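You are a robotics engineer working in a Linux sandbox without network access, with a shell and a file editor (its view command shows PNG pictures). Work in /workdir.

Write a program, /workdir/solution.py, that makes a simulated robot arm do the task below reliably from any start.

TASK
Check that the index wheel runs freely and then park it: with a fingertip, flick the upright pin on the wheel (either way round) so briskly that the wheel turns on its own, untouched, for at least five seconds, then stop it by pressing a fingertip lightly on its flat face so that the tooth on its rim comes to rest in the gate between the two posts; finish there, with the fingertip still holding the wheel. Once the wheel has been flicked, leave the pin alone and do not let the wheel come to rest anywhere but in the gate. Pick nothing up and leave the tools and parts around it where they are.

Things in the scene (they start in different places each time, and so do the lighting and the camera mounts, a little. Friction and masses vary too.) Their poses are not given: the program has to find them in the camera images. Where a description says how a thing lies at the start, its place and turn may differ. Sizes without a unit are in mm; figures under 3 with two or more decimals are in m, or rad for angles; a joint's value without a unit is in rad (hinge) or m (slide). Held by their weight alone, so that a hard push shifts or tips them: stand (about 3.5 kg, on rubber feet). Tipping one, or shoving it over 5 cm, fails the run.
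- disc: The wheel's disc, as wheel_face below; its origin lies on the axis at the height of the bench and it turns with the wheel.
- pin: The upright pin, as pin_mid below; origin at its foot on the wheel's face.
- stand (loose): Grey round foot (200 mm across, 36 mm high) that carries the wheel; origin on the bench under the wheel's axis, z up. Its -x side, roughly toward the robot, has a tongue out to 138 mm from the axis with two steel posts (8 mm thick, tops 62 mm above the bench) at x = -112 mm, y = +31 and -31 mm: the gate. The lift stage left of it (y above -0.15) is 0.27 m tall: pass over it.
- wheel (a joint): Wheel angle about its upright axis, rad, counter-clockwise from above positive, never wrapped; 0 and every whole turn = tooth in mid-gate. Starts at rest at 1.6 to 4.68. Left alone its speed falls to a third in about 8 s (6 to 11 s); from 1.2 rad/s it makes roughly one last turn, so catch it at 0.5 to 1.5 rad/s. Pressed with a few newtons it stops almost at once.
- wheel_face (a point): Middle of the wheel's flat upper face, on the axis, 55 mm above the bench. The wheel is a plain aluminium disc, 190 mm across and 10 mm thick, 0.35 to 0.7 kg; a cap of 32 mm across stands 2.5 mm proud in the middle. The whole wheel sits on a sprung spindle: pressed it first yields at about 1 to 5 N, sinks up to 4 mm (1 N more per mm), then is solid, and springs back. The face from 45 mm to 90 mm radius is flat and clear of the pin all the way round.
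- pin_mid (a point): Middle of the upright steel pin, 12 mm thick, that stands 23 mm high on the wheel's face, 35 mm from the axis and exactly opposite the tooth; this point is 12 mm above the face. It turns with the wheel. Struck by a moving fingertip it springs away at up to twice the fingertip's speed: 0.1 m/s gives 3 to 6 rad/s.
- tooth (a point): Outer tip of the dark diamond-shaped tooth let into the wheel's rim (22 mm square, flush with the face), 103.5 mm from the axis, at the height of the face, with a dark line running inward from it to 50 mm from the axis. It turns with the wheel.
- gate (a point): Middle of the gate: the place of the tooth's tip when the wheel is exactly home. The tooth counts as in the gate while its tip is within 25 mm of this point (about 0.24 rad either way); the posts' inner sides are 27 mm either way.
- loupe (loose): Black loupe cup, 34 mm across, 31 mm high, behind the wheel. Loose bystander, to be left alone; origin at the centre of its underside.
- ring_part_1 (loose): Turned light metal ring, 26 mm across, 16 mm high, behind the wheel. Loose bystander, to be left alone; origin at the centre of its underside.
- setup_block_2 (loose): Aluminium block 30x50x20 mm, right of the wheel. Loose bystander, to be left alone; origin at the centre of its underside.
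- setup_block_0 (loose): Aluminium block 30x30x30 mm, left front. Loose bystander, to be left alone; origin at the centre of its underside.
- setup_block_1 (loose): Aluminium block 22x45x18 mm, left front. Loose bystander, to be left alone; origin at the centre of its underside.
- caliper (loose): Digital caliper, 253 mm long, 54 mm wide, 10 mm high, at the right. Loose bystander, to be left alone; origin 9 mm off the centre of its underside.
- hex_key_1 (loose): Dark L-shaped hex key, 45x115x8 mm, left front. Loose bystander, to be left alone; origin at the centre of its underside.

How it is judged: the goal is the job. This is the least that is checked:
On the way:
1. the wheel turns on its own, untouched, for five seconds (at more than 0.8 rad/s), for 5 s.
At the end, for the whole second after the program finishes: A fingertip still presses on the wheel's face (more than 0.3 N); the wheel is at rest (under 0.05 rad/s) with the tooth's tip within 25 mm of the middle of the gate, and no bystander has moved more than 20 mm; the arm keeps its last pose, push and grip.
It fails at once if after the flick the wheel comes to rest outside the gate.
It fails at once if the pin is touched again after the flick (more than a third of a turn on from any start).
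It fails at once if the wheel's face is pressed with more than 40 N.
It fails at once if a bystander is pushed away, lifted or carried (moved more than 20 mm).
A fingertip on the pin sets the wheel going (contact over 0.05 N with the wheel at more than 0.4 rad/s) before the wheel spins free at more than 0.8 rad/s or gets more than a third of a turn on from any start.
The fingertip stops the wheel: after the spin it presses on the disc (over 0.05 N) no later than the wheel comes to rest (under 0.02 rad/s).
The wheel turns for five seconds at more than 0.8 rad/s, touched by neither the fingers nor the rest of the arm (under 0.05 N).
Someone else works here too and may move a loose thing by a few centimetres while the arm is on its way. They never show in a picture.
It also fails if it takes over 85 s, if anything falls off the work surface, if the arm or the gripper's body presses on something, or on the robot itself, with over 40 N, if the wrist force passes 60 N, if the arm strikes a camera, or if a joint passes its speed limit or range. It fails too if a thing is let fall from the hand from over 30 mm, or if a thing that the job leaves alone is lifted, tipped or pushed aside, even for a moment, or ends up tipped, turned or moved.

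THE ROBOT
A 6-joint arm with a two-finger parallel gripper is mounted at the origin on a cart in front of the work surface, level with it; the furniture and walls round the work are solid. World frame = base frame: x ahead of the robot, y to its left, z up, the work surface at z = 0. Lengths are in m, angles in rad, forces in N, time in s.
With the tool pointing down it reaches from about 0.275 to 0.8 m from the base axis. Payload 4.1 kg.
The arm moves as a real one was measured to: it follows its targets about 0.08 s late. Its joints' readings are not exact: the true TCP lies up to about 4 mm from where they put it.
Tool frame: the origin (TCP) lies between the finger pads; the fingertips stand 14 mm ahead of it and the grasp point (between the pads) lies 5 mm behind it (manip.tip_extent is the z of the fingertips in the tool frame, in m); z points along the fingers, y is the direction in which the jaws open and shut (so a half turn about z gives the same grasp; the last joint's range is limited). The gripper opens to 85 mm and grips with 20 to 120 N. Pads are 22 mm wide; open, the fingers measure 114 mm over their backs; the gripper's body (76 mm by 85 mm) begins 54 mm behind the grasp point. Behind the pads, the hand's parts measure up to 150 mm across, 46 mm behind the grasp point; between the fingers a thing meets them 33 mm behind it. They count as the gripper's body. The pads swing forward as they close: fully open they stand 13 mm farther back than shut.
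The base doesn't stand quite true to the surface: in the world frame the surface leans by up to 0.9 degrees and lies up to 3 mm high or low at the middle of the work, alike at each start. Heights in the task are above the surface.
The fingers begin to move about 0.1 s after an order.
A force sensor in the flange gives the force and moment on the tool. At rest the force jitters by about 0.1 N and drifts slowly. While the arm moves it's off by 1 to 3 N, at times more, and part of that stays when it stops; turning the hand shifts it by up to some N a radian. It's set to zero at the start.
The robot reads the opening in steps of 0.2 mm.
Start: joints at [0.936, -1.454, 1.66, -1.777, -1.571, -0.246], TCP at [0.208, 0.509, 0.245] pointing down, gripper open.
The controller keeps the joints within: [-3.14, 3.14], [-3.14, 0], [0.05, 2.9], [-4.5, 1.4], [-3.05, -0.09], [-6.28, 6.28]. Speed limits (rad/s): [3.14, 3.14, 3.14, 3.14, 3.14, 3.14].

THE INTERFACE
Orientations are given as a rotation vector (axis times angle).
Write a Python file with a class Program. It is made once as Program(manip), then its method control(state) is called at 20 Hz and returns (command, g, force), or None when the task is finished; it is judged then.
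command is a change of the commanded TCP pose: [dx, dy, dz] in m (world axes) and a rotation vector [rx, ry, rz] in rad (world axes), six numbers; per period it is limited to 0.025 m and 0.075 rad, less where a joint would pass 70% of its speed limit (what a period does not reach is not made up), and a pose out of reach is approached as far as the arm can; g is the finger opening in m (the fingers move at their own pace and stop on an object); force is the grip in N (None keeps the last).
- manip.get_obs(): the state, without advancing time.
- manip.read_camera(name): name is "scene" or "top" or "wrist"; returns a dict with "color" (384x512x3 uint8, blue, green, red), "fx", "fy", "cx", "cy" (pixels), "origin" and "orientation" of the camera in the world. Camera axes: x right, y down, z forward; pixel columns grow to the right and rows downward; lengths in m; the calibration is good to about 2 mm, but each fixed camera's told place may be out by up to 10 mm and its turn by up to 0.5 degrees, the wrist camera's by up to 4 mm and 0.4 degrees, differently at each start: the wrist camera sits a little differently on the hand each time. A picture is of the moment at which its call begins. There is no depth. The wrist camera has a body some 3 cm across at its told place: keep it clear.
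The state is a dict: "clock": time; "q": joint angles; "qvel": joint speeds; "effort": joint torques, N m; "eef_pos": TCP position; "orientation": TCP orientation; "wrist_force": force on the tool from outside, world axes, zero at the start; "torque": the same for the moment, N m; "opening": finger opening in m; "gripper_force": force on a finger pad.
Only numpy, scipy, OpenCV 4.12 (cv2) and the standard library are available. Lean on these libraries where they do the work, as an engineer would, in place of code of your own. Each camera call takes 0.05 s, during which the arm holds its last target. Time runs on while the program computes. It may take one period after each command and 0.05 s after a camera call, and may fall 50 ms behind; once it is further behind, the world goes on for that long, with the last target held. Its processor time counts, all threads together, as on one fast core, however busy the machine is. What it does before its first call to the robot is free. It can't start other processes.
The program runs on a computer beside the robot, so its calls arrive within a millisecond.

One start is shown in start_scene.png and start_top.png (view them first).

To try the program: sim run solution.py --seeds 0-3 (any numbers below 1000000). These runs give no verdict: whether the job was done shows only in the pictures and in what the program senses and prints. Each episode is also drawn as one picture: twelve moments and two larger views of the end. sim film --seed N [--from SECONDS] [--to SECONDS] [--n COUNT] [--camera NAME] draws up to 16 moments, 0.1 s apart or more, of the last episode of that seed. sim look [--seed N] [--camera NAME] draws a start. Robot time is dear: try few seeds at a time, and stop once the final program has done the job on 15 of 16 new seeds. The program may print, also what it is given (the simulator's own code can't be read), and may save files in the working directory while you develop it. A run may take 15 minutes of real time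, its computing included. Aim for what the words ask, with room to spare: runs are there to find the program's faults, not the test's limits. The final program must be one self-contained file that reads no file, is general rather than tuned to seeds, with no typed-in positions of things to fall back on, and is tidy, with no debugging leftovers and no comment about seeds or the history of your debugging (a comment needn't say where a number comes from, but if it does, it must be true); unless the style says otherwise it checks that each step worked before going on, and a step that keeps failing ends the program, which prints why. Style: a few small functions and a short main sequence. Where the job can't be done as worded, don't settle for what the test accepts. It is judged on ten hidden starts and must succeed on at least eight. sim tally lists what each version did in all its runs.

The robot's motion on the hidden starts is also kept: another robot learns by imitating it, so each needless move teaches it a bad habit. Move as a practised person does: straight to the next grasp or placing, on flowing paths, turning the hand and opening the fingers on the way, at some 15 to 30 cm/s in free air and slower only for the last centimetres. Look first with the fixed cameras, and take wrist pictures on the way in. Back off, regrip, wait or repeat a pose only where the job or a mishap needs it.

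View /workdir/start_scene.png

View /workdir/start_top.png

```bash
cd /workdir; ls -la; sim --help; sim run --help; sim look --help; sim film --help; nproc; python3 -V
```

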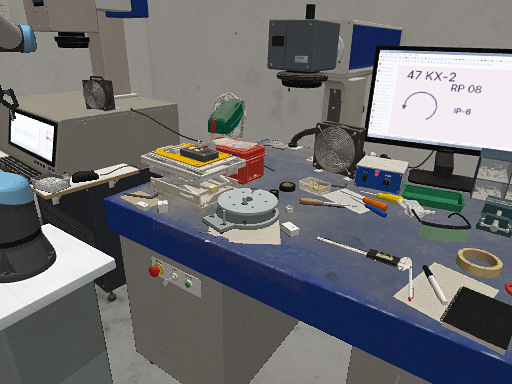

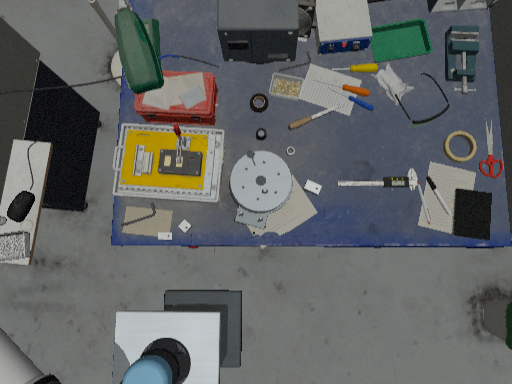

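```text
total 620
drwxr-xr-x  3 agent agent   4096 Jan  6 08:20 .
drwxr-xr-x 23 root  root    4096 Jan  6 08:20 ..
drwxr-xr-x  2 agent agent   4096 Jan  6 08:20 pics
-rw-r--r--  1 agent agent 306108 Jan  1  1970 start_scene.png
-rw-r--r--  1 agent agent 314042 Jan  1  1970 start_top.png
usage: sim [-h] {run,look,film,tally} ...

positional arguments:
  {run,look,film,tally}

options:
  -h, --help            show this help message and exit
usage: sim run [-h] [--seeds SEEDS] [--film] program

positional arguments:
  program

options:
  -h, --help     show this help message and exit
  --seeds SEEDS
  --film
usage: sim look [-h] [--seed SEED] [--camera CAMERA]

options:
  -h, --help       show this help message and exit
  --seed SEED
  --camera CAMERA
usage: sim film [-h] [--seed SEED] [--from START] [--to STOP] [--n N]
                [--camera CAMERA]

options:
  -h, --help       show this help message and exit
  --seed SEED
  --from START
  --to STOP
  --n N
  --camera CAMERA
4
Python 3.13.15
```

```bash
cd /workdir; sim look --seed 1 --camera wrist; sim look --seed 1 --camera top; sim look --seed 2; ls pics; python3 -c "
import cv2
a=cv2.imread('start_top.png');print(a.shape)
b=cv2.resize(a[120:260,190:340],None,fx=6,fy=6,interpolation=cv2.INTER_CUBIC)
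a=cv2.imread('start_scene.png')
c=cv2.resize(a[130:270,170:320],None,fx=6,fy=6,interpolation=cv2.INTER_CUBIC)
cv2.imwrite('/tmp/z.png',cv2.hconcat([b,c]))"
```

View /tmp/z.png

```text
picture: /workdir/pics/look_1.png
picture: /workdir/pics/look_2.png
picture: /workdir/pics/look_3.png
look_1.png
look_2.png
look_3.png
(384, 512, 3)
```

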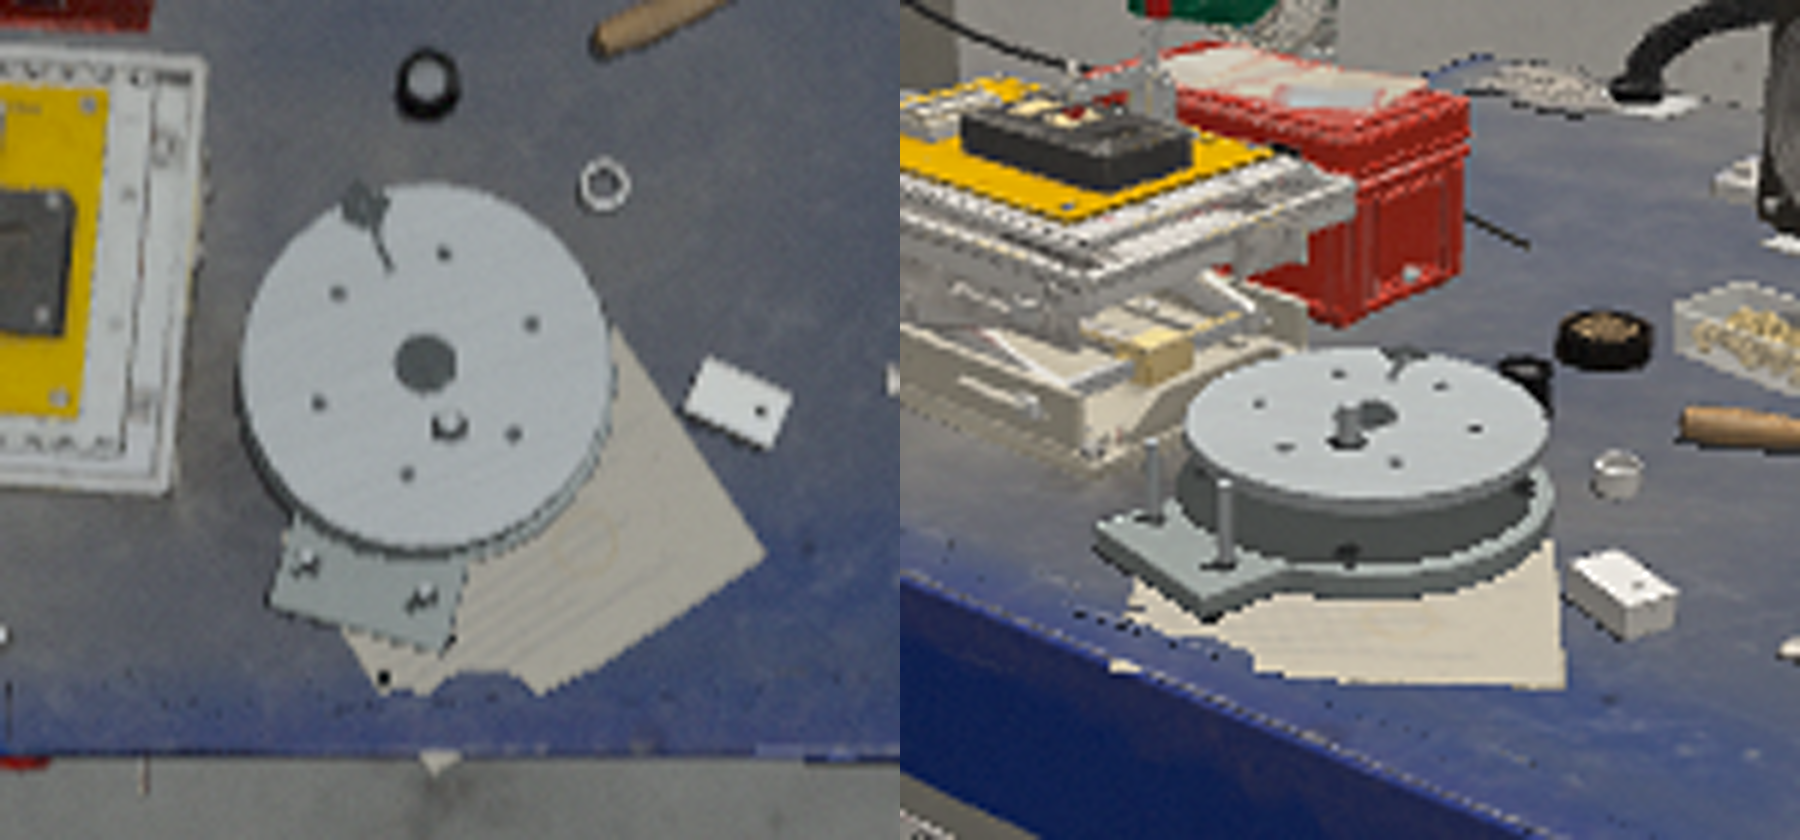

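View /workdir/pics/look_1.png

View /workdir/pics/look_2.png

View /workdir/pics/look_3.png

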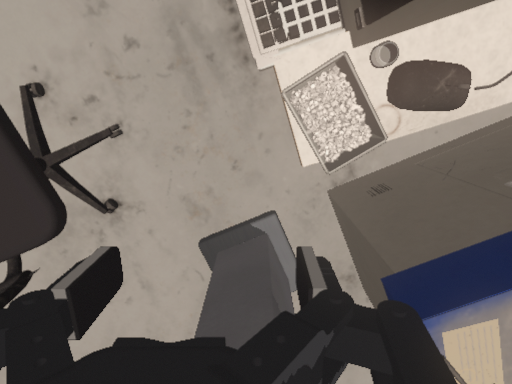

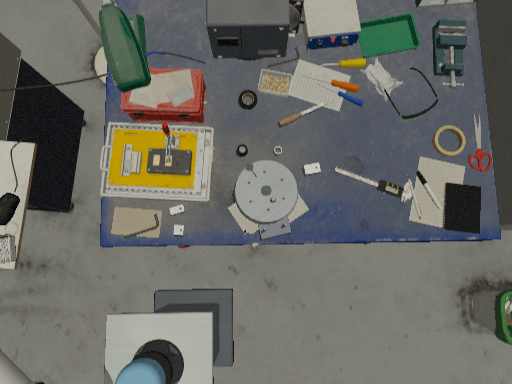

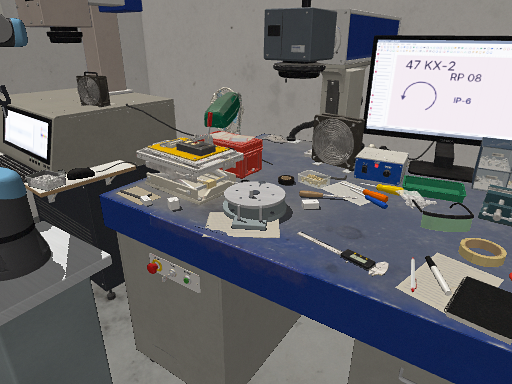

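```bash
cd /workdir; mkdir -p data; cat > probe.py <<'E'
import pickle, numpy as np, os
class Program:
    def __init__(s,m): s.m=m
    def control(s,st):
        d={n:s.m.read_camera(n) for n in("top","scene","wrist")}; d['st']=st
        import hashlib
        pickle.dump(d,open('/workdir/data/start_%s.pk'%hashlib.md5(d['top']['color'].tobytes()).hexdigest()[:6],'wb'))
        np.set_printoptions(precision=4,suppress=True)
        print(st, s.m.tip_extent, [a for a in dir(s.m) if a[0]!='_'])
        for n in("top","scene","wrist"): print(n,{k:v for k,v in d[n].items() if k!='color'})
        return None
E
time sim run probe.py --seeds 0-7; ls -lt data
```

```text
seed 0: ran (1.45 s)
  peaks (forces smoothed over 0.04 s; joint_speed as a share of its limit): {'wrist_N': 0.02, 'joint_speed': 0.0}
  printed:
    {'clock': 0.0, 'q': array([ 0.9359, -1.4535,  1.66  , -1.7773, -1.5708, -0.2462]), 'qvel': array([ 0.0001, -0.0003, -0.0006, -0.0001, -0.0005, -0.0003]), 'effort': array([ -0.1244, -28.0958, -22.683 ,  -2.5257,  -0.0227,   0.0022]), 'eef_pos': array([0.2085, 0.5089, 0.2453]), 'orientation': array([ 2.6087,  1.7505, -0.    ]), 'wrist_force': array([0., 0., 0.]), 'torque': array([-0.0001, -0.0008,  0.0005]), 'gripper_force': 0.0, 'opening': 0.085293} 0.014 ['MotionError', 'get_obs', 'read_camera', 'tip_extent']
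    top {'fx': 436.2712656953073, 'fy': 436.2712656953073, 'cx': 260.5029275287511, 'cy': 185.0626115834761, 'origin': array([ 0.3143, -0.2964,  1.3634]), 'orientation': array([-2.122 ,  2.1237, -0.189 ])}
    scene {'fx': 360.1052766979092, 'fy': 360.1052766979092, 'cx': 253.46932762759351, 'cy': 193.5105450305004, 'origin': array([-0.2752, -0.8783,  0.4829]), 'orientation': array([-1.7682,  0.9777, -0.5945])}
    wrist {'fx': 294.39119555721214, 'fy': 294.39119555721214, 'cx': 261.78420940181167, 'cy': 192.78439728955018, 'origin': array([0.2583, 0.567 , 0.3745]), 'orientation': array([ 2.8059, -0.5525, -0.0808])}
seed 1: ran (1.45 s)
  peaks (forces smoothed over 0.04 s; joint_speed as a share of its limit): {'wrist_N': 0.02, 'joint_speed': 0.0}
  printed:
    {'clock': 0.0, 'q': array([ 0.9359, -1.4535,  1.66  , -1.7773, -1.5708, -0.2461]), 'qvel': array([-0.0004,  0.    , -0.0005,  0.0002,  0.0007,  0.0002]), 'effort': array([ -0.1232, -28.1029, -22.6803,  -2.5249,  -0.0167,   0.005 ]), 'eef_pos': array([0.2085, 0.5089, 0.2453]), 'orientation': array([-2.6087, -1.7504, -0.    ]), 'wrist_force': array([0., 0., 0.]), 'torque': array([0.0093, 0.0062, 0.0035]), 'gripper_force': 0.0, 'opening': 0.085293} 0.014 ['MotionError', 'get_obs', 'read_camera', 'tip_extent']
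    top {'fx': 436.2712656953073, 'fy': 436.2712656953073, 'cx': 260.5029275287511, 'cy': 185.0626115834761, 'origin': array([ 0.3091, -0.3055,  1.3557]), 'orientation': array([-2.1153,  2.1569, -0.1646])}
    scene {'fx': 360.1052766979092, 'fy': 360.1052766979092, 'cx': 253.46932762759351, 'cy': 193.5105450305004, 'origin': array([-0.2573, -0.8588,  0.4818]), 'orientation': array([-1.783 ,  0.9523, -0.6158])}
    wrist {'fx': 294.39119555721214, 'fy': 294.39119555721214, 'cx': 261.78420940181167, 'cy': 192.78439728955018, 'origin': array([0.2583, 0.567 , 0.3745]), 'orientation': array([ 2.8059, -0.5525, -0.0808])}
seed 2: ran (1.45 s)
  peaks (forces smoothed over 0.04 s; joint_speed as a share of its limit): {'wrist_N': 0.02, 'joint_speed': 0.0}
  printed:
    {'clock': 0.0, 'q': array([ 0.9359, -1.4535,  1.66  , -1.7773, -1.5708, -0.2461]), 'qvel': array([-0.0004, -0.0004,  0.0004,  0.0004,  0.0004, -0.0008]), 'effort': array([ -0.1244, -28.1077, -22.6832,  -2.5258,  -0.0222,  -0.0039]), 'eef_pos': array([0.2085, 0.5089, 0.2453]), 'orientation': array([ 2.6087,  1.7504, -0.    ]), 'wrist_force': array([0., 0., 0.]), 'torque': array([-0.0001,  0.0014,  0.001 ]), 'gripper_force': 0.0, 'opening': 0.085293} 0.014 ['MotionError', 'get_obs', 'read_camera', 'tip_extent']
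    top {'fx': 436.2712656953073, 'fy': 436.2712656953073, 'cx': 260.5029275287511, 'cy': 185.0626115834761, 'origin': array([ 0.299 , -0.3152,  1.389 ]), 'orientation': array([-2.0873,  2.1534, -0.1766])}
    scene {'fx': 360.1052766979092, 'fy': 360.1052766979092, 'cx': 253.46932762759351, 'cy': 193.5105450305004, 'origin': array([-0.2811, -0.8754,  0.4876]), 'orientation': array([-1.7925,  0.9529, -0.6174])}
    wrist {'fx': 294.39119555721214, 'fy': 294.39119555721214, 'cx': 261.78420940181167, 'cy': 192.78439728955018, 'origin': array([0.2583, 0.567 , 0.3745]), 'orientation': array([ 2.8059, -0.5525, -0.0808])}
seed 3: ran (1.45 s)
  peaks (forces smoothed over 0.04 s; joint_speed as a share of its limit): {'wrist_N': 0.02, 'joint_speed': 0.0}
  printed:
    {'clock': 0.0, 'q': array([ 0.9359, -1.4535,  1.66  , -1.7773, -1.5708, -0.2461]), 'qvel': array([-0.0005,  0.0002,  0.0001,  0.0005, -0.0001, -0.0006]), 'effort': array([ -0.1289, -28.1156, -22.6844,  -2.5197,  -0.0197,  -0.0008]), 'eef_pos': array([0.2085, 0.509 , 0.2453]), 'orientation': array([-2.6087, -1.7505,  0.    ]), 'wrist_force': array([0., 0., 0.]), 'torque': array([-0.0074,  0.0012,  0.0056]), 'gripper_force': 0.0, 'opening': 0.085293} 0.014 ['MotionError', 'get_obs', 'read_camera', 'tip_extent']
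    top {'fx': 436.2712656953073, 'fy': 436.2712656953073, 'cx': 260.5029275287511, 'cy': 185.0626115834761, 'origin': array([ 0.3137, -0.3154,  1.383 ]), 'orientation': array([-2.1166,  2.1444, -0.1673])}
    scene {'fx': 360.1052766979092, 'fy': 360.1052766979092, 'cx': 253.46932762759351, 'cy': 193.5105450305004, 'origin': array([-0.2703, -0.8629,  0.4922]), 'orientation': array([-1.8098,  0.9083, -0.6261])}
    wrist {'fx': 294.39119555721214, 'fy': 294.39119555721214, 'cx': 261.78420940181167, 'cy': 192.78439728955018, 'origin': array([0.2583, 0.567 , 0.3745]), 'orientation': array([ 2.8059, -0.5525, -0.0808])}
seed 4: ran (1.45 s)
  peaks (forces smoothed over 0.04 s; joint_speed as a share of its limit): {'wrist_N': 0.02, 'joint_speed': 0.0}
  printed:
    {'clock': 0.0, 'q': array([ 0.9359, -1.4535,  1.66  , -1.7773, -1.5708, -0.2461]), 'qvel': array([-0.0003,  0.0001, -0.0001, -0.0001, -0.0002, -0.0002]), 'effort': array([ -0.1253, -28.1118, -22.6844,  -2.5236,  -0.027 ,  -0.003 ]), 'eef_pos': array([0.2085, 0.5089, 0.2453]), 'orientation': array([ 2.6087,  1.7505, -0.0001]), 'wrist_force': array([0., 0., 0.]), 'torque': array([ 0.0013, -0.0024,  0.0114]), 'gripper_force': 0.0, 'opening': 0.085293} 0.014 ['MotionError', 'get_obs', 'read_camera', 'tip_extent']
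    top {'fx': 436.2712656953073, 'fy': 436.2712656953073, 'cx': 260.5029275287511, 'cy': 185.0626115834761, 'origin': array([ 0.3121, -0.3079,  1.3505]), 'orientation': array([-2.0855,  2.1611, -0.195 ])}
    scene {'fx': 360.1052766979092, 'fy': 360.1052766979092, 'cx': 253.46932762759351, 'cy': 193.5105450305004, 'origin': array([-0.2642, -0.8534,  0.5071]), 'orientation': array([-1.8138,  0.9683, -0.615 ])}
    wrist {'fx': 294.39119555721214, 'fy': 294.39119555721214, 'cx': 261.78420940181167, 'cy': 192.78439728955018, 'origin': array([0.2583, 0.567 , 0.3745]), 'orientation': array([ 2.8059, -0.5525, -0.0808])}
seed 5: ran (1.45 s)
  peaks (forces smoothed over 0.04 s; joint_speed as a share of its limit): {'wrist_N': 0.02, 'joint_speed': 0.0}
  printed:
    {'clock': 0.0, 'q': array([ 0.9359, -1.4535,  1.66  , -1.7773, -1.5708, -0.2461]), 'qvel': array([-0.0001,  0.0005, -0.0003, -0.0003,  0.0002, -0.0003]), 'effort': array([ -0.1248, -28.1217, -22.6898,  -2.5212,  -0.0285,   0.0025]), 'eef_pos': array([0.2085, 0.509 , 0.2453]), 'orientation': array([-2.6086, -1.7505, -0.0001]), 'wrist_force': array([0., 0., 0.]), 'torque': array([-0.011 , -0.0039, -0.0009]), 'gripper_force': 0.0, 'opening': 0.085293} 0.014 ['MotionError', 'get_obs', 'read_camera', 'tip_extent']
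    top {'fx': 436.2712656953073, 'fy': 436.2712656953073, 'cx': 260.5029275287511, 'cy': 185.0626115834761, 'origin': array([ 0.2878, -0.3086,  1.3818]), 'orientation': array([-2.0943,  2.143 , -0.1979])}
    scene {'fx': 360.1052766979092, 'fy': 360.1052766979092, 'cx': 253.46932762759351, 'cy': 193.5105450305004, 'origin': array([-0.2664, -0.8481,  0.4827]), 'orientation': array([-1.7583,  0.9595, -0.6247])}
    wrist {'fx': 294.39119555721214, 'fy': 294.39119555721214, 'cx': 261.78420940181167, 'cy': 192.78439728955018, 'origin': array([0.2583, 0.567 , 0.3745]), 'orientation': array([ 2.8059, -0.5525, -0.0808])}
seed 6: ran (1.45 s)
  peaks (forces smoothed over 0.04 s; joint_speed as a share of its limit): {'wrist_N': 0.02, 'joint_speed': 0.0}
  printed:
    {'clock': 0.0, 'q': array([ 0.9359, -1.4535,  1.66  , -1.7773, -1.5708, -0.2461]), 'qvel': array([-0.0006,  0.0004,  0.0001, -0.0001, -0.0002, -0.0001]), 'effort': array([ -0.127 , -28.1124, -22.6836,  -2.5186,  -0.017 ,   0.0024]), 'eef_pos': array([0.2085, 0.5089, 0.2453]), 'orientation': array([2.6087, 1.7504, 0.0001]), 'wrist_force': array([0., 0., 0.]), 'torque': array([ 0.0014, -0.0074,  0.0051]), 'gripper_force': 0.0, 'opening': 0.085293} 0.014 ['MotionError', 'get_obs', 'read_camera', 'tip_extent']
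    top {'fx': 436.2712656953073, 'fy': 436.2712656953073, 'cx': 260.5029275287511, 'cy': 185.0626115834761, 'origin': array([ 0.2939, -0.3264,  1.3854]), 'orientation': array([-2.1511,  2.0989, -0.1788])}
    scene {'fx': 360.1052766979092, 'fy': 360.1052766979092, 'cx': 253.46932762759351, 'cy': 193.5105450305004, 'origin': array([-0.2565, -0.8473,  0.5079]), 'orientation': array([-1.7799,  0.9698, -0.6053])}
    wrist {'fx': 294.39119555721214, 'fy': 294.39119555721214, 'cx': 261.78420940181167, 'cy': 192.78439728955018, 'origin': array([0.2583, 0.567 , 0.3745]), 'orientation': array([ 2.8059, -0.5525, -0.0808])}
seed 7: ran (1.45 s)
  peaks (forces smoothed over 0.04 s; joint_speed as a share of its limit): {'wrist_N': 0.02, 'joint_speed': 0.0}
  printed:
    {'clock': 0.0, 'q': array([ 0.9359, -1.4535,  1.66  , -1.7774, -1.5708, -0.2461]), 'qvel': array([-0.0005, -0.0001,  0.0001,  0.0003,  0.0005, -0.0007]), 'effort': array([ -0.1254, -28.1063, -22.6879,  -2.5134,  -0.0263,  -0.0075]), 'eef_pos': array([0.2085, 0.509 , 0.2453]), 'orientation': array([-2.6087, -1.7505, -0.0001]), 'wrist_force': array([0., 0., 0.]), 'torque': array([ 0.0087, -0.003 , -0.008 ]), 'gripper_force': 0.0, 'opening': 0.085293} 0.014 ['MotionError', 'get_obs', 'read_camera', 'tip_extent']
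    top {'fx': 436.2712656953073, 'fy': 436.2712656953073, 'cx': 260.5029275287511, 'cy': 185.0626115834761, 'origin': array([ 0.3094, -0.2987,  1.3535]), 'orientation': array([-2.1274,  2.1537, -0.2025])}
    scene {'fx': 360.1052766979092, 'fy': 360.1052766979092, 'cx': 253.46932762759351, 'cy': 193.5105450305004, 'origin': array([-0.2902, -0.8683,  0.4775]), 'orientation': array([-1.7441,  0.973 , -0.633 ])}
    wrist {'fx': 294.39119555721214, 'fy': 294.39119555721214, 'cx': 261.78420940181167, 'cy': 192.78439728955018, 'origin': array([0.2583, 0.567 , 0.3745]), 'orientation': array([ 2.8059, -0.5525, -0.0808])}
8 run
total 13856
-rw-r--r-- 1 agent agent 1770906 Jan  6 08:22 start_58f5bd.pk
-rw-r--r-- 1 agent agent 1770906 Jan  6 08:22 start_ba7a48.pk
-rw-r--r-- 1 agent agent 1770906 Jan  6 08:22 start_983284.pk
-rw-r--r-- 1 agent agent 1770906 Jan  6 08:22 start_d6e509.pk
-rw-r--r-- 1 agent agent 1770906 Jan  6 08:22 start_58c590.pk
-rw-r--r-- 1 agent agent 1770906 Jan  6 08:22 start_a82379.pk
-rw-r--r-- 1 agent agent 1770906 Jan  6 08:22 start_41b739.pk
-rw-r--r-- 1 agent agent 1770906 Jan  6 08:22 start_17cfe7.pk

real	0m9.633s
user	0m0.031s
sys	0m0.000s
```

```bash
cd /workdir; i=0; for f in $(ls -tr data/start_*.pk); do mv $f data/s$i.pk; i=$((i+1)); done
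cat > util.py <<'E'
import pickle, numpy as np, cv2
from scipy.spatial.transform import Rotation as Rot
np.set_printoptions(precision=4,suppress=True,linewidth=150)
def proj(c,P):
    q=(np.asarray(P)-c['origin'])@Rot.from_rotvec(c['orientation']).as_matrix()
    return np.stack([c['fx']*q[...,0]/q[...,2]+c['cx'],c['fy']*q[...,1]/q[...,2]+c['cy']],-1)
def ortho(c,ctr,z,half=0.16,res=0.001):
    g=np.arange(-half,half,res)
    X,Y=np.meshgrid(ctr[0]-g,ctr[1]-g,indexing='ij')
    uv=proj(c,np.stack([X,Y,X*0+z],-1)).astype('f4')
    return cv2.remap(c['color'],uv[...,0],uv[...,1],cv2.INTER_CUBIC)
def back(c,uv,z):
    d=Rot.from_rotvec(c['orientation']).apply([(uv[0]-c['cx'])/c['fx'],(uv[1]-c['cy'])/c['fy'],1])
    return c['origin']+d*(z-c['origin'][2])/d[2]
E
python3 -c "
from util import *
ims=[];ims2=[]
for i in range(8):
    d=pickle.load(open(f'data/s{i}.pk','rb'))
    ims.append(ortho(d['top'],(0.52,-0.32),0.055,0.22))
    ims2.append(cv2.resize(d['scene']['color'][150:260,195:305],None,fx=4,fy=4,interpolation=cv2.INTER_CUBIC))
cv2.imwrite('/tmp/z.png',cv2.vconcat([cv2.hconcat(ims[:4]),cv2.hconcat(ims[4:])]))
cv2.imwrite('/tmp/z2.png',cv2.vconcat([cv2.hconcat(ims2[:4]),cv2.hconcat(ims2[4:])]))
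R=Rot.from_rotvec(d['st']['orientation']);print(R.as_matrix())
print(R.inv().apply(d['wrist']['origin']-d['st']['eef_pos']),(R.inv()*Rot.from_rotvec(d['wrist']['orientation'])).as_matrix())
for uv in [(215,160),(105,160),(215,200),(215,125),(255,50),(140,70)]: print(uv,[back(d['top'],uv,z) for z in (0,.15,.27,.5)])
"
```

View /tmp/z.png

View /tmp/z2.png

```text
[[ 0.3791  0.9254  0.    ]
 [ 0.9254 -0.3791  0.    ]
 [ 0.0001  0.     -1.    ]]
[ 0.0726  0.0241 -0.1292] [[-0.0002 -0.9593 -0.2824]
 [ 1.      0.0001 -0.0008]
 [ 0.0008 -0.2824  0.9593]]
(215, 160) [array([ 0.6245, -0.1817,  0.    ]), array([ 0.5896, -0.1947,  0.15  ]), array([ 0.5616, -0.2051,  0.27  ]), array([ 0.5081, -0.2249,  0.5   ])]
(105, 160) [array([0.6279, 0.1653, 0.    ]), array([0.5926, 0.1139, 0.15  ]), array([0.5644, 0.0728, 0.27  ]), array([ 0.5102, -0.0061,  0.5   ])]
(215, 200) [array([ 0.4964, -0.1822,  0.    ]), array([ 0.4757, -0.1951,  0.15  ]), array([ 0.4591, -0.2055,  0.27  ]), array([ 0.4273, -0.2253,  0.5   ])]
(215, 125) [array([ 0.74  , -0.1813,  0.    ]), array([ 0.6923, -0.1943,  0.15  ]), array([ 0.6541, -0.2047,  0.27  ]), array([ 0.5809, -0.2246,  0.5   ])]
(255, 50) [array([ 0.9981, -0.313 ,  0.    ]), array([ 0.9218, -0.3114,  0.15  ]), array([ 0.8607, -0.3102,  0.27  ]), array([ 0.7437, -0.3077,  0.5   ])]
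(140, 70) [array([0.9296, 0.0652, 0.    ]), array([0.8609, 0.0249, 0.15  ]), array([ 0.8059, -0.0074,  0.27  ]), array([ 0.7005, -0.0692,  0.5   ])]
```

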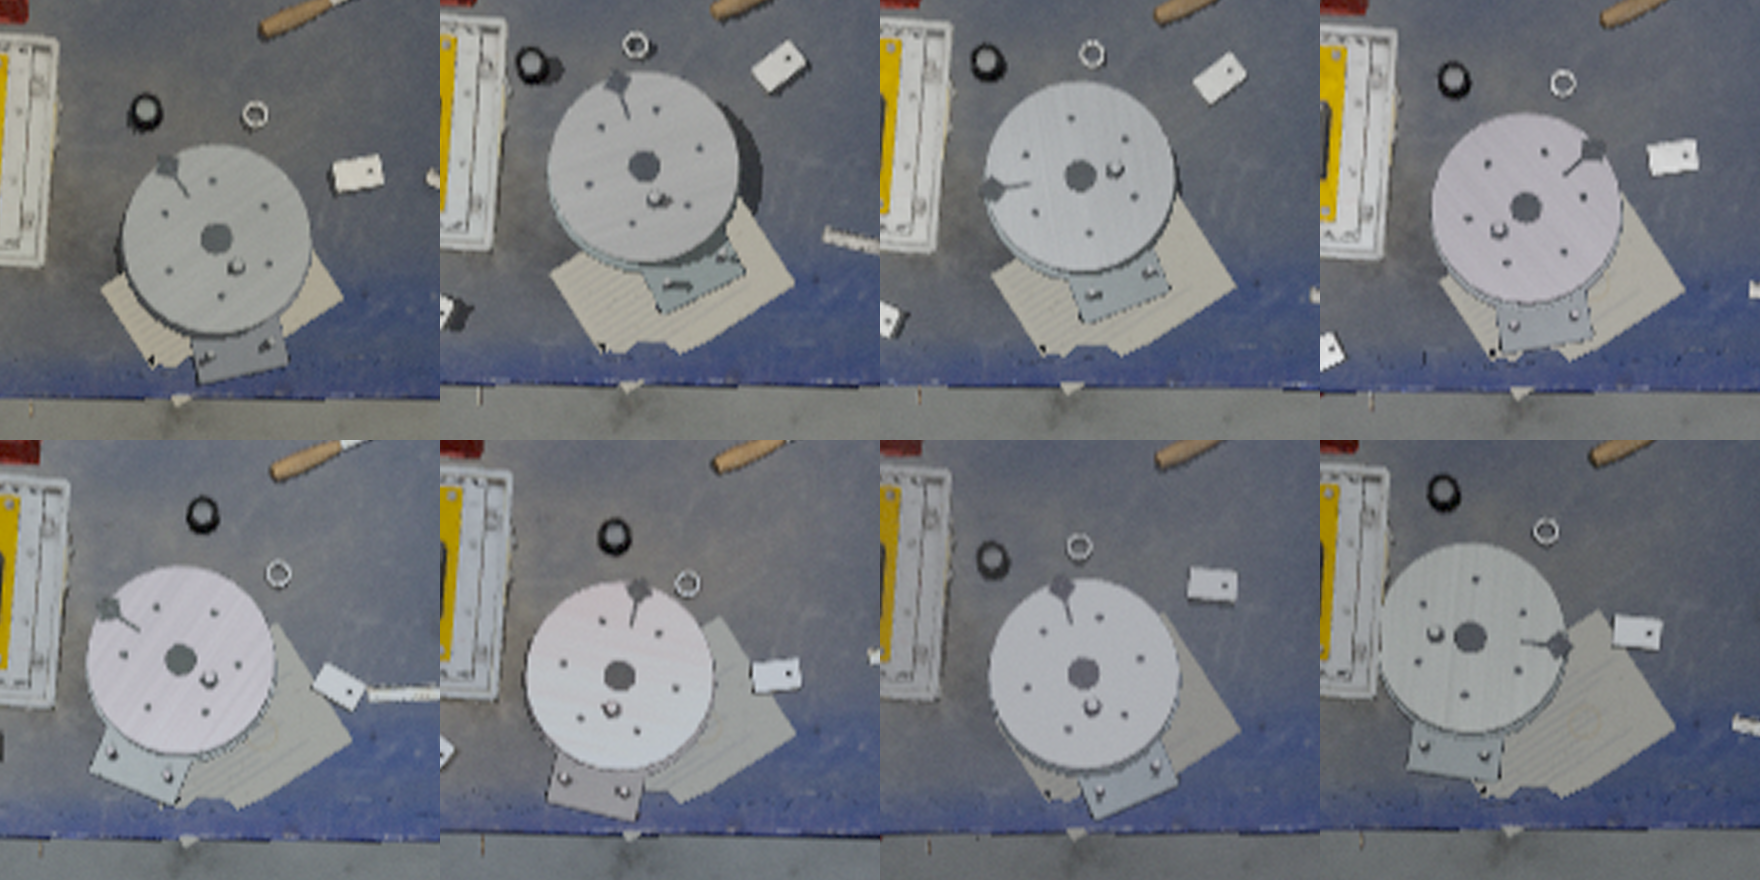

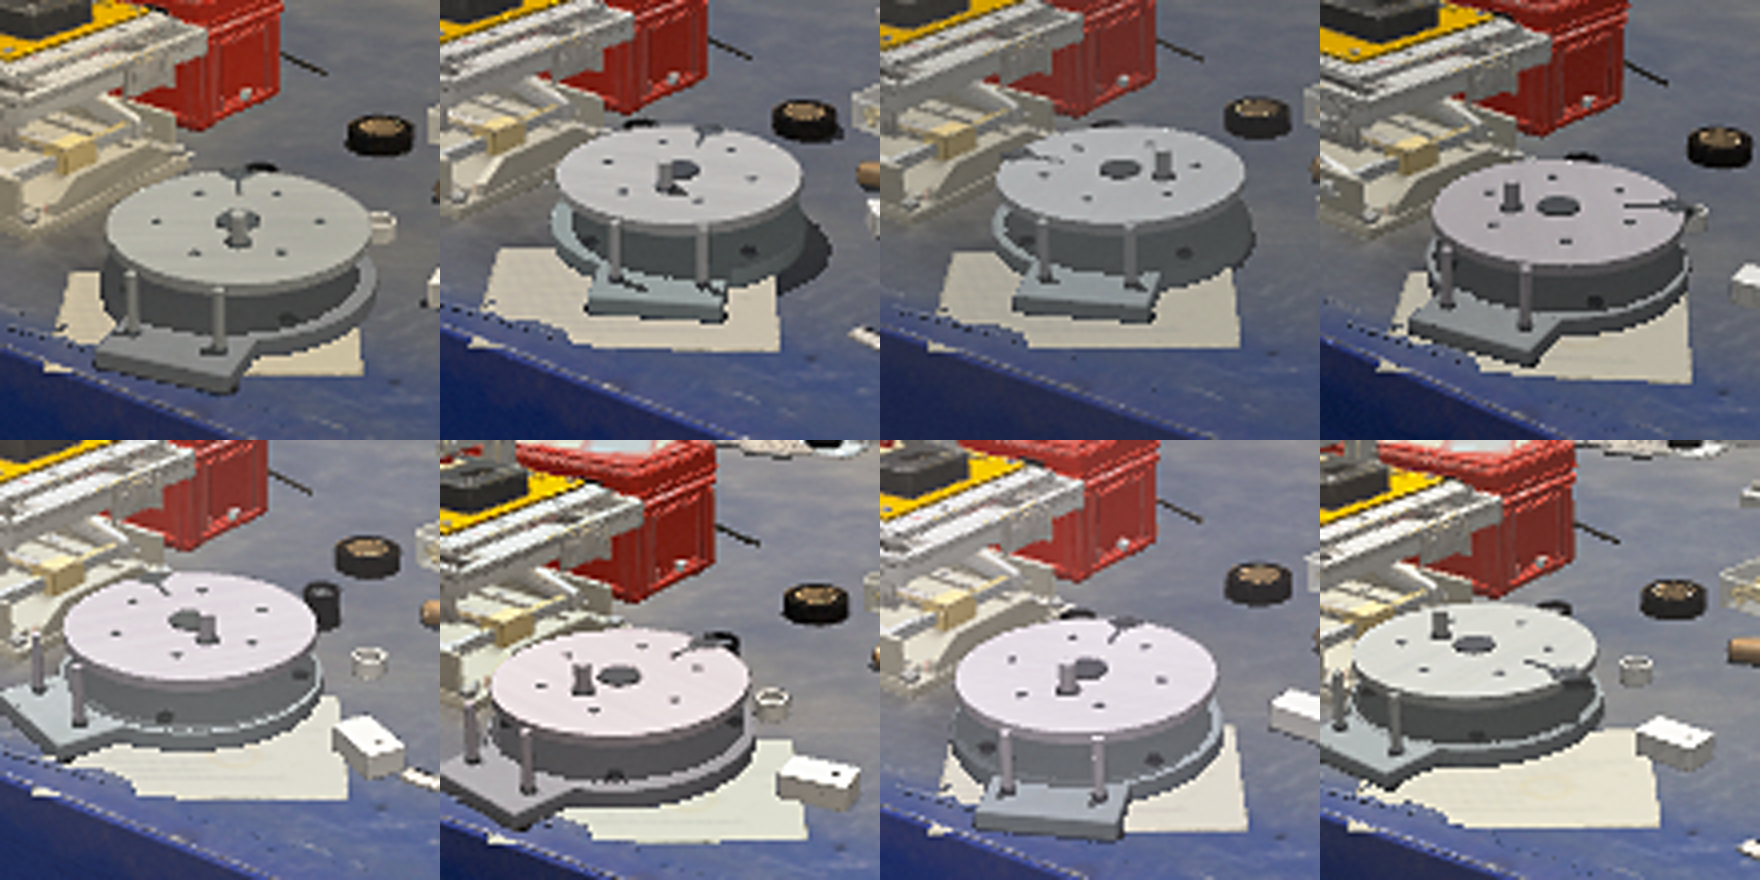

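```bash
cd /workdir; cat > t1.py <<'E'
from util import *
import time
def find(c):
    res=0.003
    g=cv2.cvtColor(ortho(c,(0.45,-0.2),0.055,0.6,res),cv2.COLOR_BGR2GRAY).astype('f4')
    k=np.arange(-35,36)*res; r=np.hypot(*np.meshgrid(k,k))
    T=((r>0.016)&(r<0.095)).astype('f4')
    m=cv2.matchTemplate(g,T,cv2.TM_CCOEFF_NORMED)
    _,s,_,(j,i)=cv2.minMaxLoc(m); m2=m.copy(); cv2.circle(m2,(j,i),20,0,-1)
    return np.array([0.45+.6-(i+35)*res,-0.2+.6-(j+35)*res]),s,m2.max()
if __name__=='__main__':
  for i in range(8):
    d=pickle.load(open(f'data/s{i}.pk','rb'));t=time.time();print(find(d['top']),time.time()-t)
  d=pickle.load(open('data/s0.pk','rb'))
  ims=[]
  for n in('top','scene'):
    im=cv2.resize(d[n]['color'],None,fx=2,fy=2,interpolation=cv2.INTER_CUBIC)
    def box(lo,hi,col):
        P=np.array([[x,y,z] for x in(lo[0],hi[0]) for y in(lo[1],hi[1]) for z in(lo[2],hi[2])]);U=(proj(d[n],P)*2+.5).astype(int)
        for a in range(8):
            for b in(1,2,4):
                if not a&b: cv2.line(im,tuple(U[a]),tuple(U[a|b]),col,1)
    box((0.49,-0.15,0),(0.70,0.12,0.13),(0,0,255))
    box((0.75,-0.39,0.45),(0.9,-0.23,0.6),(0,255,0))
    ims.append(im)
  cv2.imwrite('/tmp/z.png',cv2.hconcat(ims))
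  w=[pickle.load(open(f'data/s{i}.pk','rb'))['wrist']['color'] for i in range(6)]
  cv2.imwrite('/tmp/z2.png',cv2.vconcat([cv2.hconcat(w[:3]),cv2.hconcat(w[3:])]))
E
python3 t1.py
```

View /tmp/z.png

View /tmp/z2.png

```text
(array([ 0.501, -0.317]), 0.6869570016860962, np.float32(0.5624392)) 0.019904375076293945
(array([ 0.573, -0.302]), 0.770526647567749, np.float32(0.55888134)) 0.01261138916015625
(array([ 0.564, -0.299]), 0.7840297818183899, np.float32(0.5611471)) 0.010915517807006836
(array([ 0.534, -0.305]), 0.753950834274292, np.float32(0.5631338)) 0.010437726974487305
(array([ 0.522, -0.281]), 0.7917464971542358, np.float32(0.52230847)) 0.010221004486083984
(array([ 0.504, -0.281]), 0.8208932876586914, np.float32(0.5323437)) 0.010213851928710938
(array([ 0.507, -0.302]), 0.8637565970420837, np.float32(0.5377364)) 0.010486125946044922
(array([ 0.543, -0.251]), 0.7135921716690063, np.float32(0.55146104)) 0.010147333145141602
```

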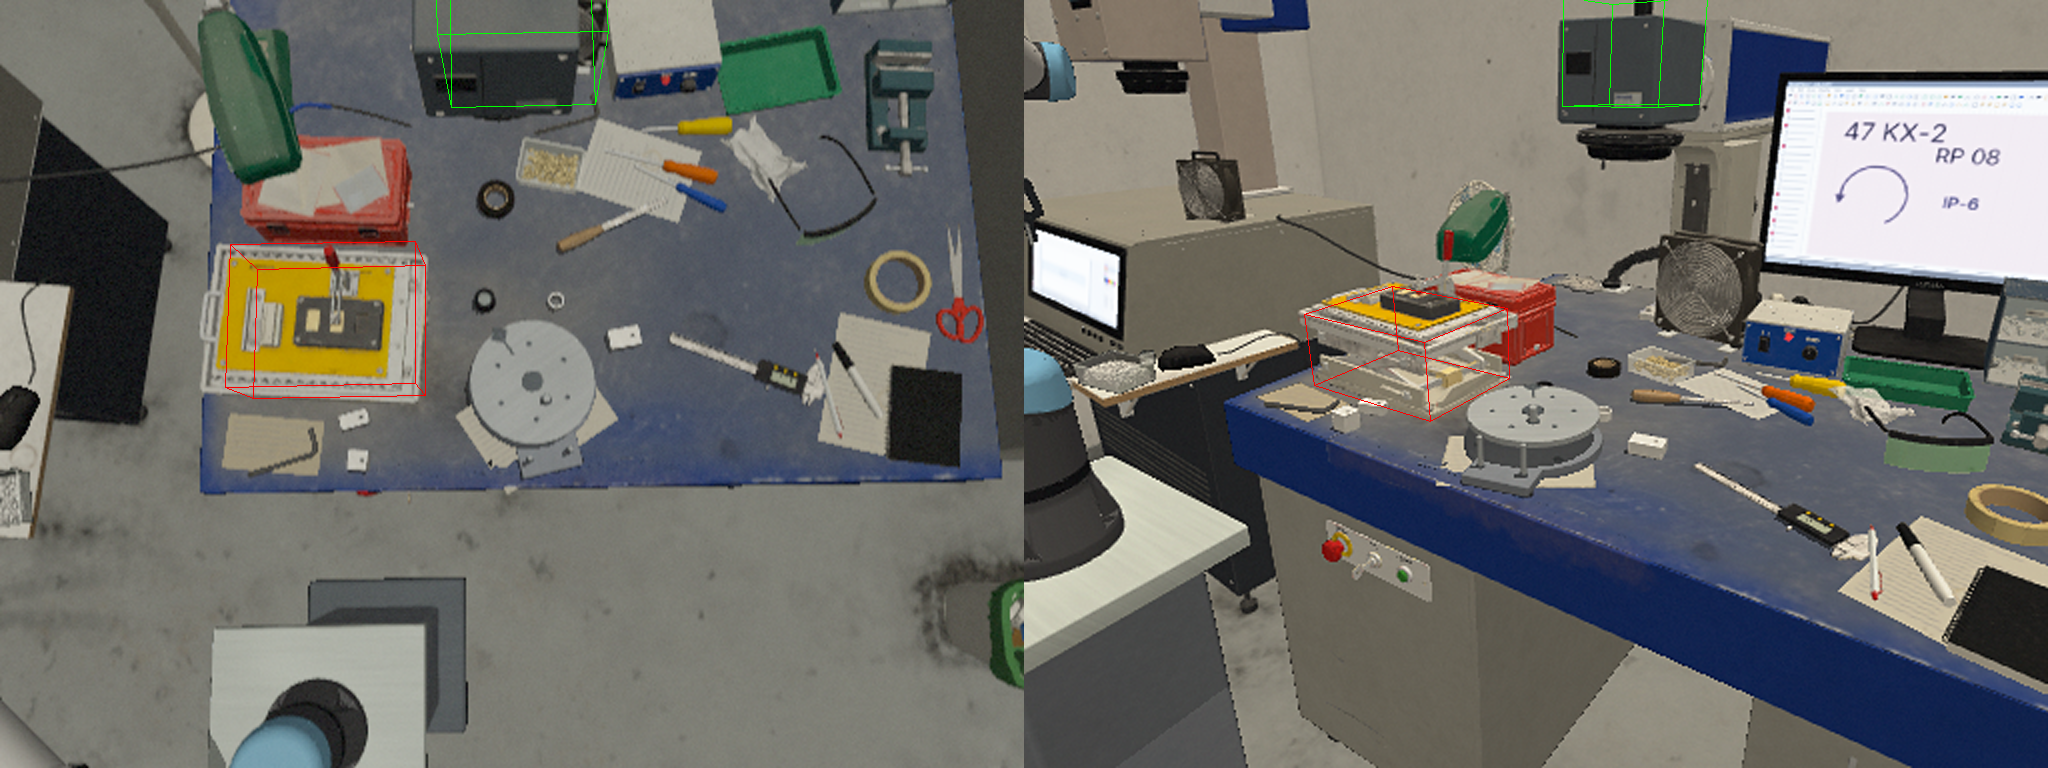

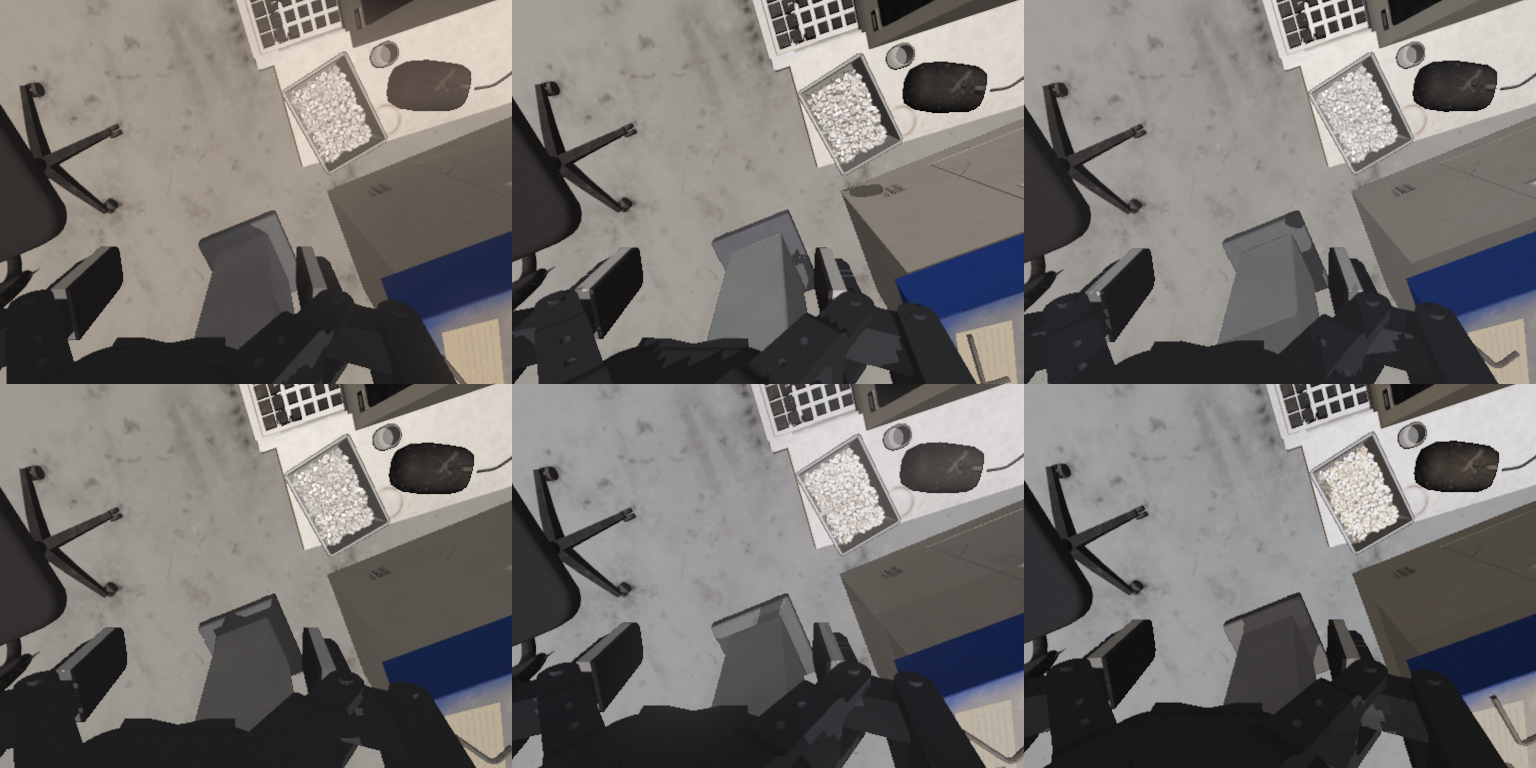

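```bash
cd /workdir; cat > probe2.py <<'E'
import pickle, numpy as np, cv2, hashlib
from scipy.spatial.transform import Rotation as Rot
def proj(c,P):
    q=(np.asarray(P)-c['origin'])@Rot.from_rotvec(c['orientation']).as_matrix()
    return np.stack([c['fx']*q[...,0]/q[...,2]+c['cx'],c['fy']*q[...,1]/q[...,2]+c['cy']],-1)
def ortho(c,ctr,z,half=0.16,res=0.001):
    g=np.arange(-half,half,res)
    X,Y=np.meshgrid(ctr[0]-g,ctr[1]-g,indexing='ij')
    uv=proj(c,np.stack([X,Y,X*0+z],-1)).astype('f4')
    return cv2.remap(c['color'],uv[...,0],uv[...,1],cv2.INTER_CUBIC)
def find(c):
    res=0.003
    g=cv2.cvtColor(ortho(c,(0.45,-0.2),0.055,0.6,res),cv2.COLOR_BGR2GRAY).astype('f4')
    k=np.arange(-35,36)*res; r=np.hypot(*np.meshgrid(k,k))
    T=((r>0.016)&(r<0.095)).astype('f4')
    m=cv2.matchTemplate(g,T,cv2.TM_CCOEFF_NORMED)
    _,s,_,(j,i)=cv2.minMaxLoc(m)
    return np.array([0.45+.6-(i+35)*res,-0.2+.6-(j+35)*res])
DOWN=Rot.from_matrix([[0,-1,0],[-1,0,0],[0,0,-1]])
class Program:
    def __init__(s,m): s.m=m; s.g=None; s.log=[]; s.fr=[]
    def control(s,st):
        s.st=st
        if s.g is None:
            s.cmd=st['eef_pos'].copy(); s.v=np.zeros(3); s.R=Rot.from_rotvec(st['orientation']); s.g=s.main()
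        c=next(s.g,None); s.log.append((st,s.cmd.copy()))
        if c is None: pickle.dump((s.log,s.fr,s.c),open('/workdir/data/p_%s.pk'%s.id,'wb'))
        return c
    def shot(s,n='wrist'):
        o=s.m.get_obs(); f=s.m.read_camera(n); f['st']=o; f['name']=n; s.fr.append(f); return f
    def step(s,d):
        r=(DOWN*s.R.inv()).as_rotvec(); n=np.linalg.norm(r); r*=min(1,0.055/(n+1e-9),0.25)*min(1,s.st['clock']/0.5+.1)
        s.R=Rot.from_rotvec(r)*s.R; s.cmd=s.cmd+d
        return np.r_[d,r],0.0,40
    def glide(s,p,speed,blend=0.0005,every=0):
        k=0
        while np.linalg.norm(p-s.cmd)>blend:
            k+=1; dt=0.05
            if every and k%every==0: s.shot(); dt=.1
            e=p-s.cmd; d=np.linalg.norm(e)
            w=e/d*min(speed,np.sqrt(2*0.4*d) if blend<0.001 else 9,d/dt)
            dv=w-s.v; s.v=s.v+dv*min(1,0.7*dt/(np.linalg.norm(dv)+1e-9))
            yield s.step(s.v*dt)
    def main(s):
        f=s.shot('top'); s.id=hashlib.md5(f['color'].tobytes()).hexdigest()[:6]; print(s.id); s.shot('scene')
        c=s.c=find(f); p=c+[-0.02,-0.065]
        yield from s.glide(np.array([0.35,0.2,0.33]),0.3,0.06)
        yield from s.glide(np.array([c[0]-.02,-0.26,0.33]),0.3,0.06)
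        yield from s.glide(np.r_[p,0.2],0.22,0.04,3)
        yield from s.glide(np.r_[p,0.082],0.15,every=3)
        s.shot('top'); s.shot('scene')
        F=[]
        while s.cmd[2]>0.057:
            F.append(s.st['wrist_force'][2])
            if len(F)>4 and F[-1]-np.median(F[:-1])>1.5: break
            yield s.step(np.array([0,0,-0.00075]))
        for i in range(6): yield s.step(np.zeros(3))
        s.shot()
        yield s.step(np.array([0,0,0.007]))
        for i in range(8): yield s.step(np.zeros(3))
        yield s.step(np.array([0,0,-0.0035]))
        yield s.step(np.array([0,0,-0.0035]))
        for i in range(8): yield s.step(np.zeros(3))
E
sim run probe2.py --seeds 0-1; sim run probe2.py --seeds 7; ls pics
```

```text
seed 0: ran (8.6 s)
  peaks (forces smoothed over 0.04 s; joint_speed as a share of its limit): {'wrist_N': 4.71, 'joint_speed': 0.25}
  printed:
    a82379
seed 1: ran (8.8 s)
  peaks (forces smoothed over 0.04 s; joint_speed as a share of its limit): {'wrist_N': 4.7, 'joint_speed': 0.25}
  printed:
    17cfe7
seed 0 drawn, picture: /workdir/pics/film_10_0.png
seed 1 drawn, picture: /workdir/pics/film_10_1.png
2 run
seed 7: ran (8.55 s)
  peaks (forces smoothed over 0.04 s; joint_speed as a share of its limit): {'wrist_N': 4.65, 'joint_speed': 0.25}
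  printed:
    58f5bd
seed 7 drawn, picture: /workdir/pics/film_11_7.png
1 run
film_10_0.png
film_10_1.png
film_11_7.png
look_1.png
look_2.png
look_3.png
```

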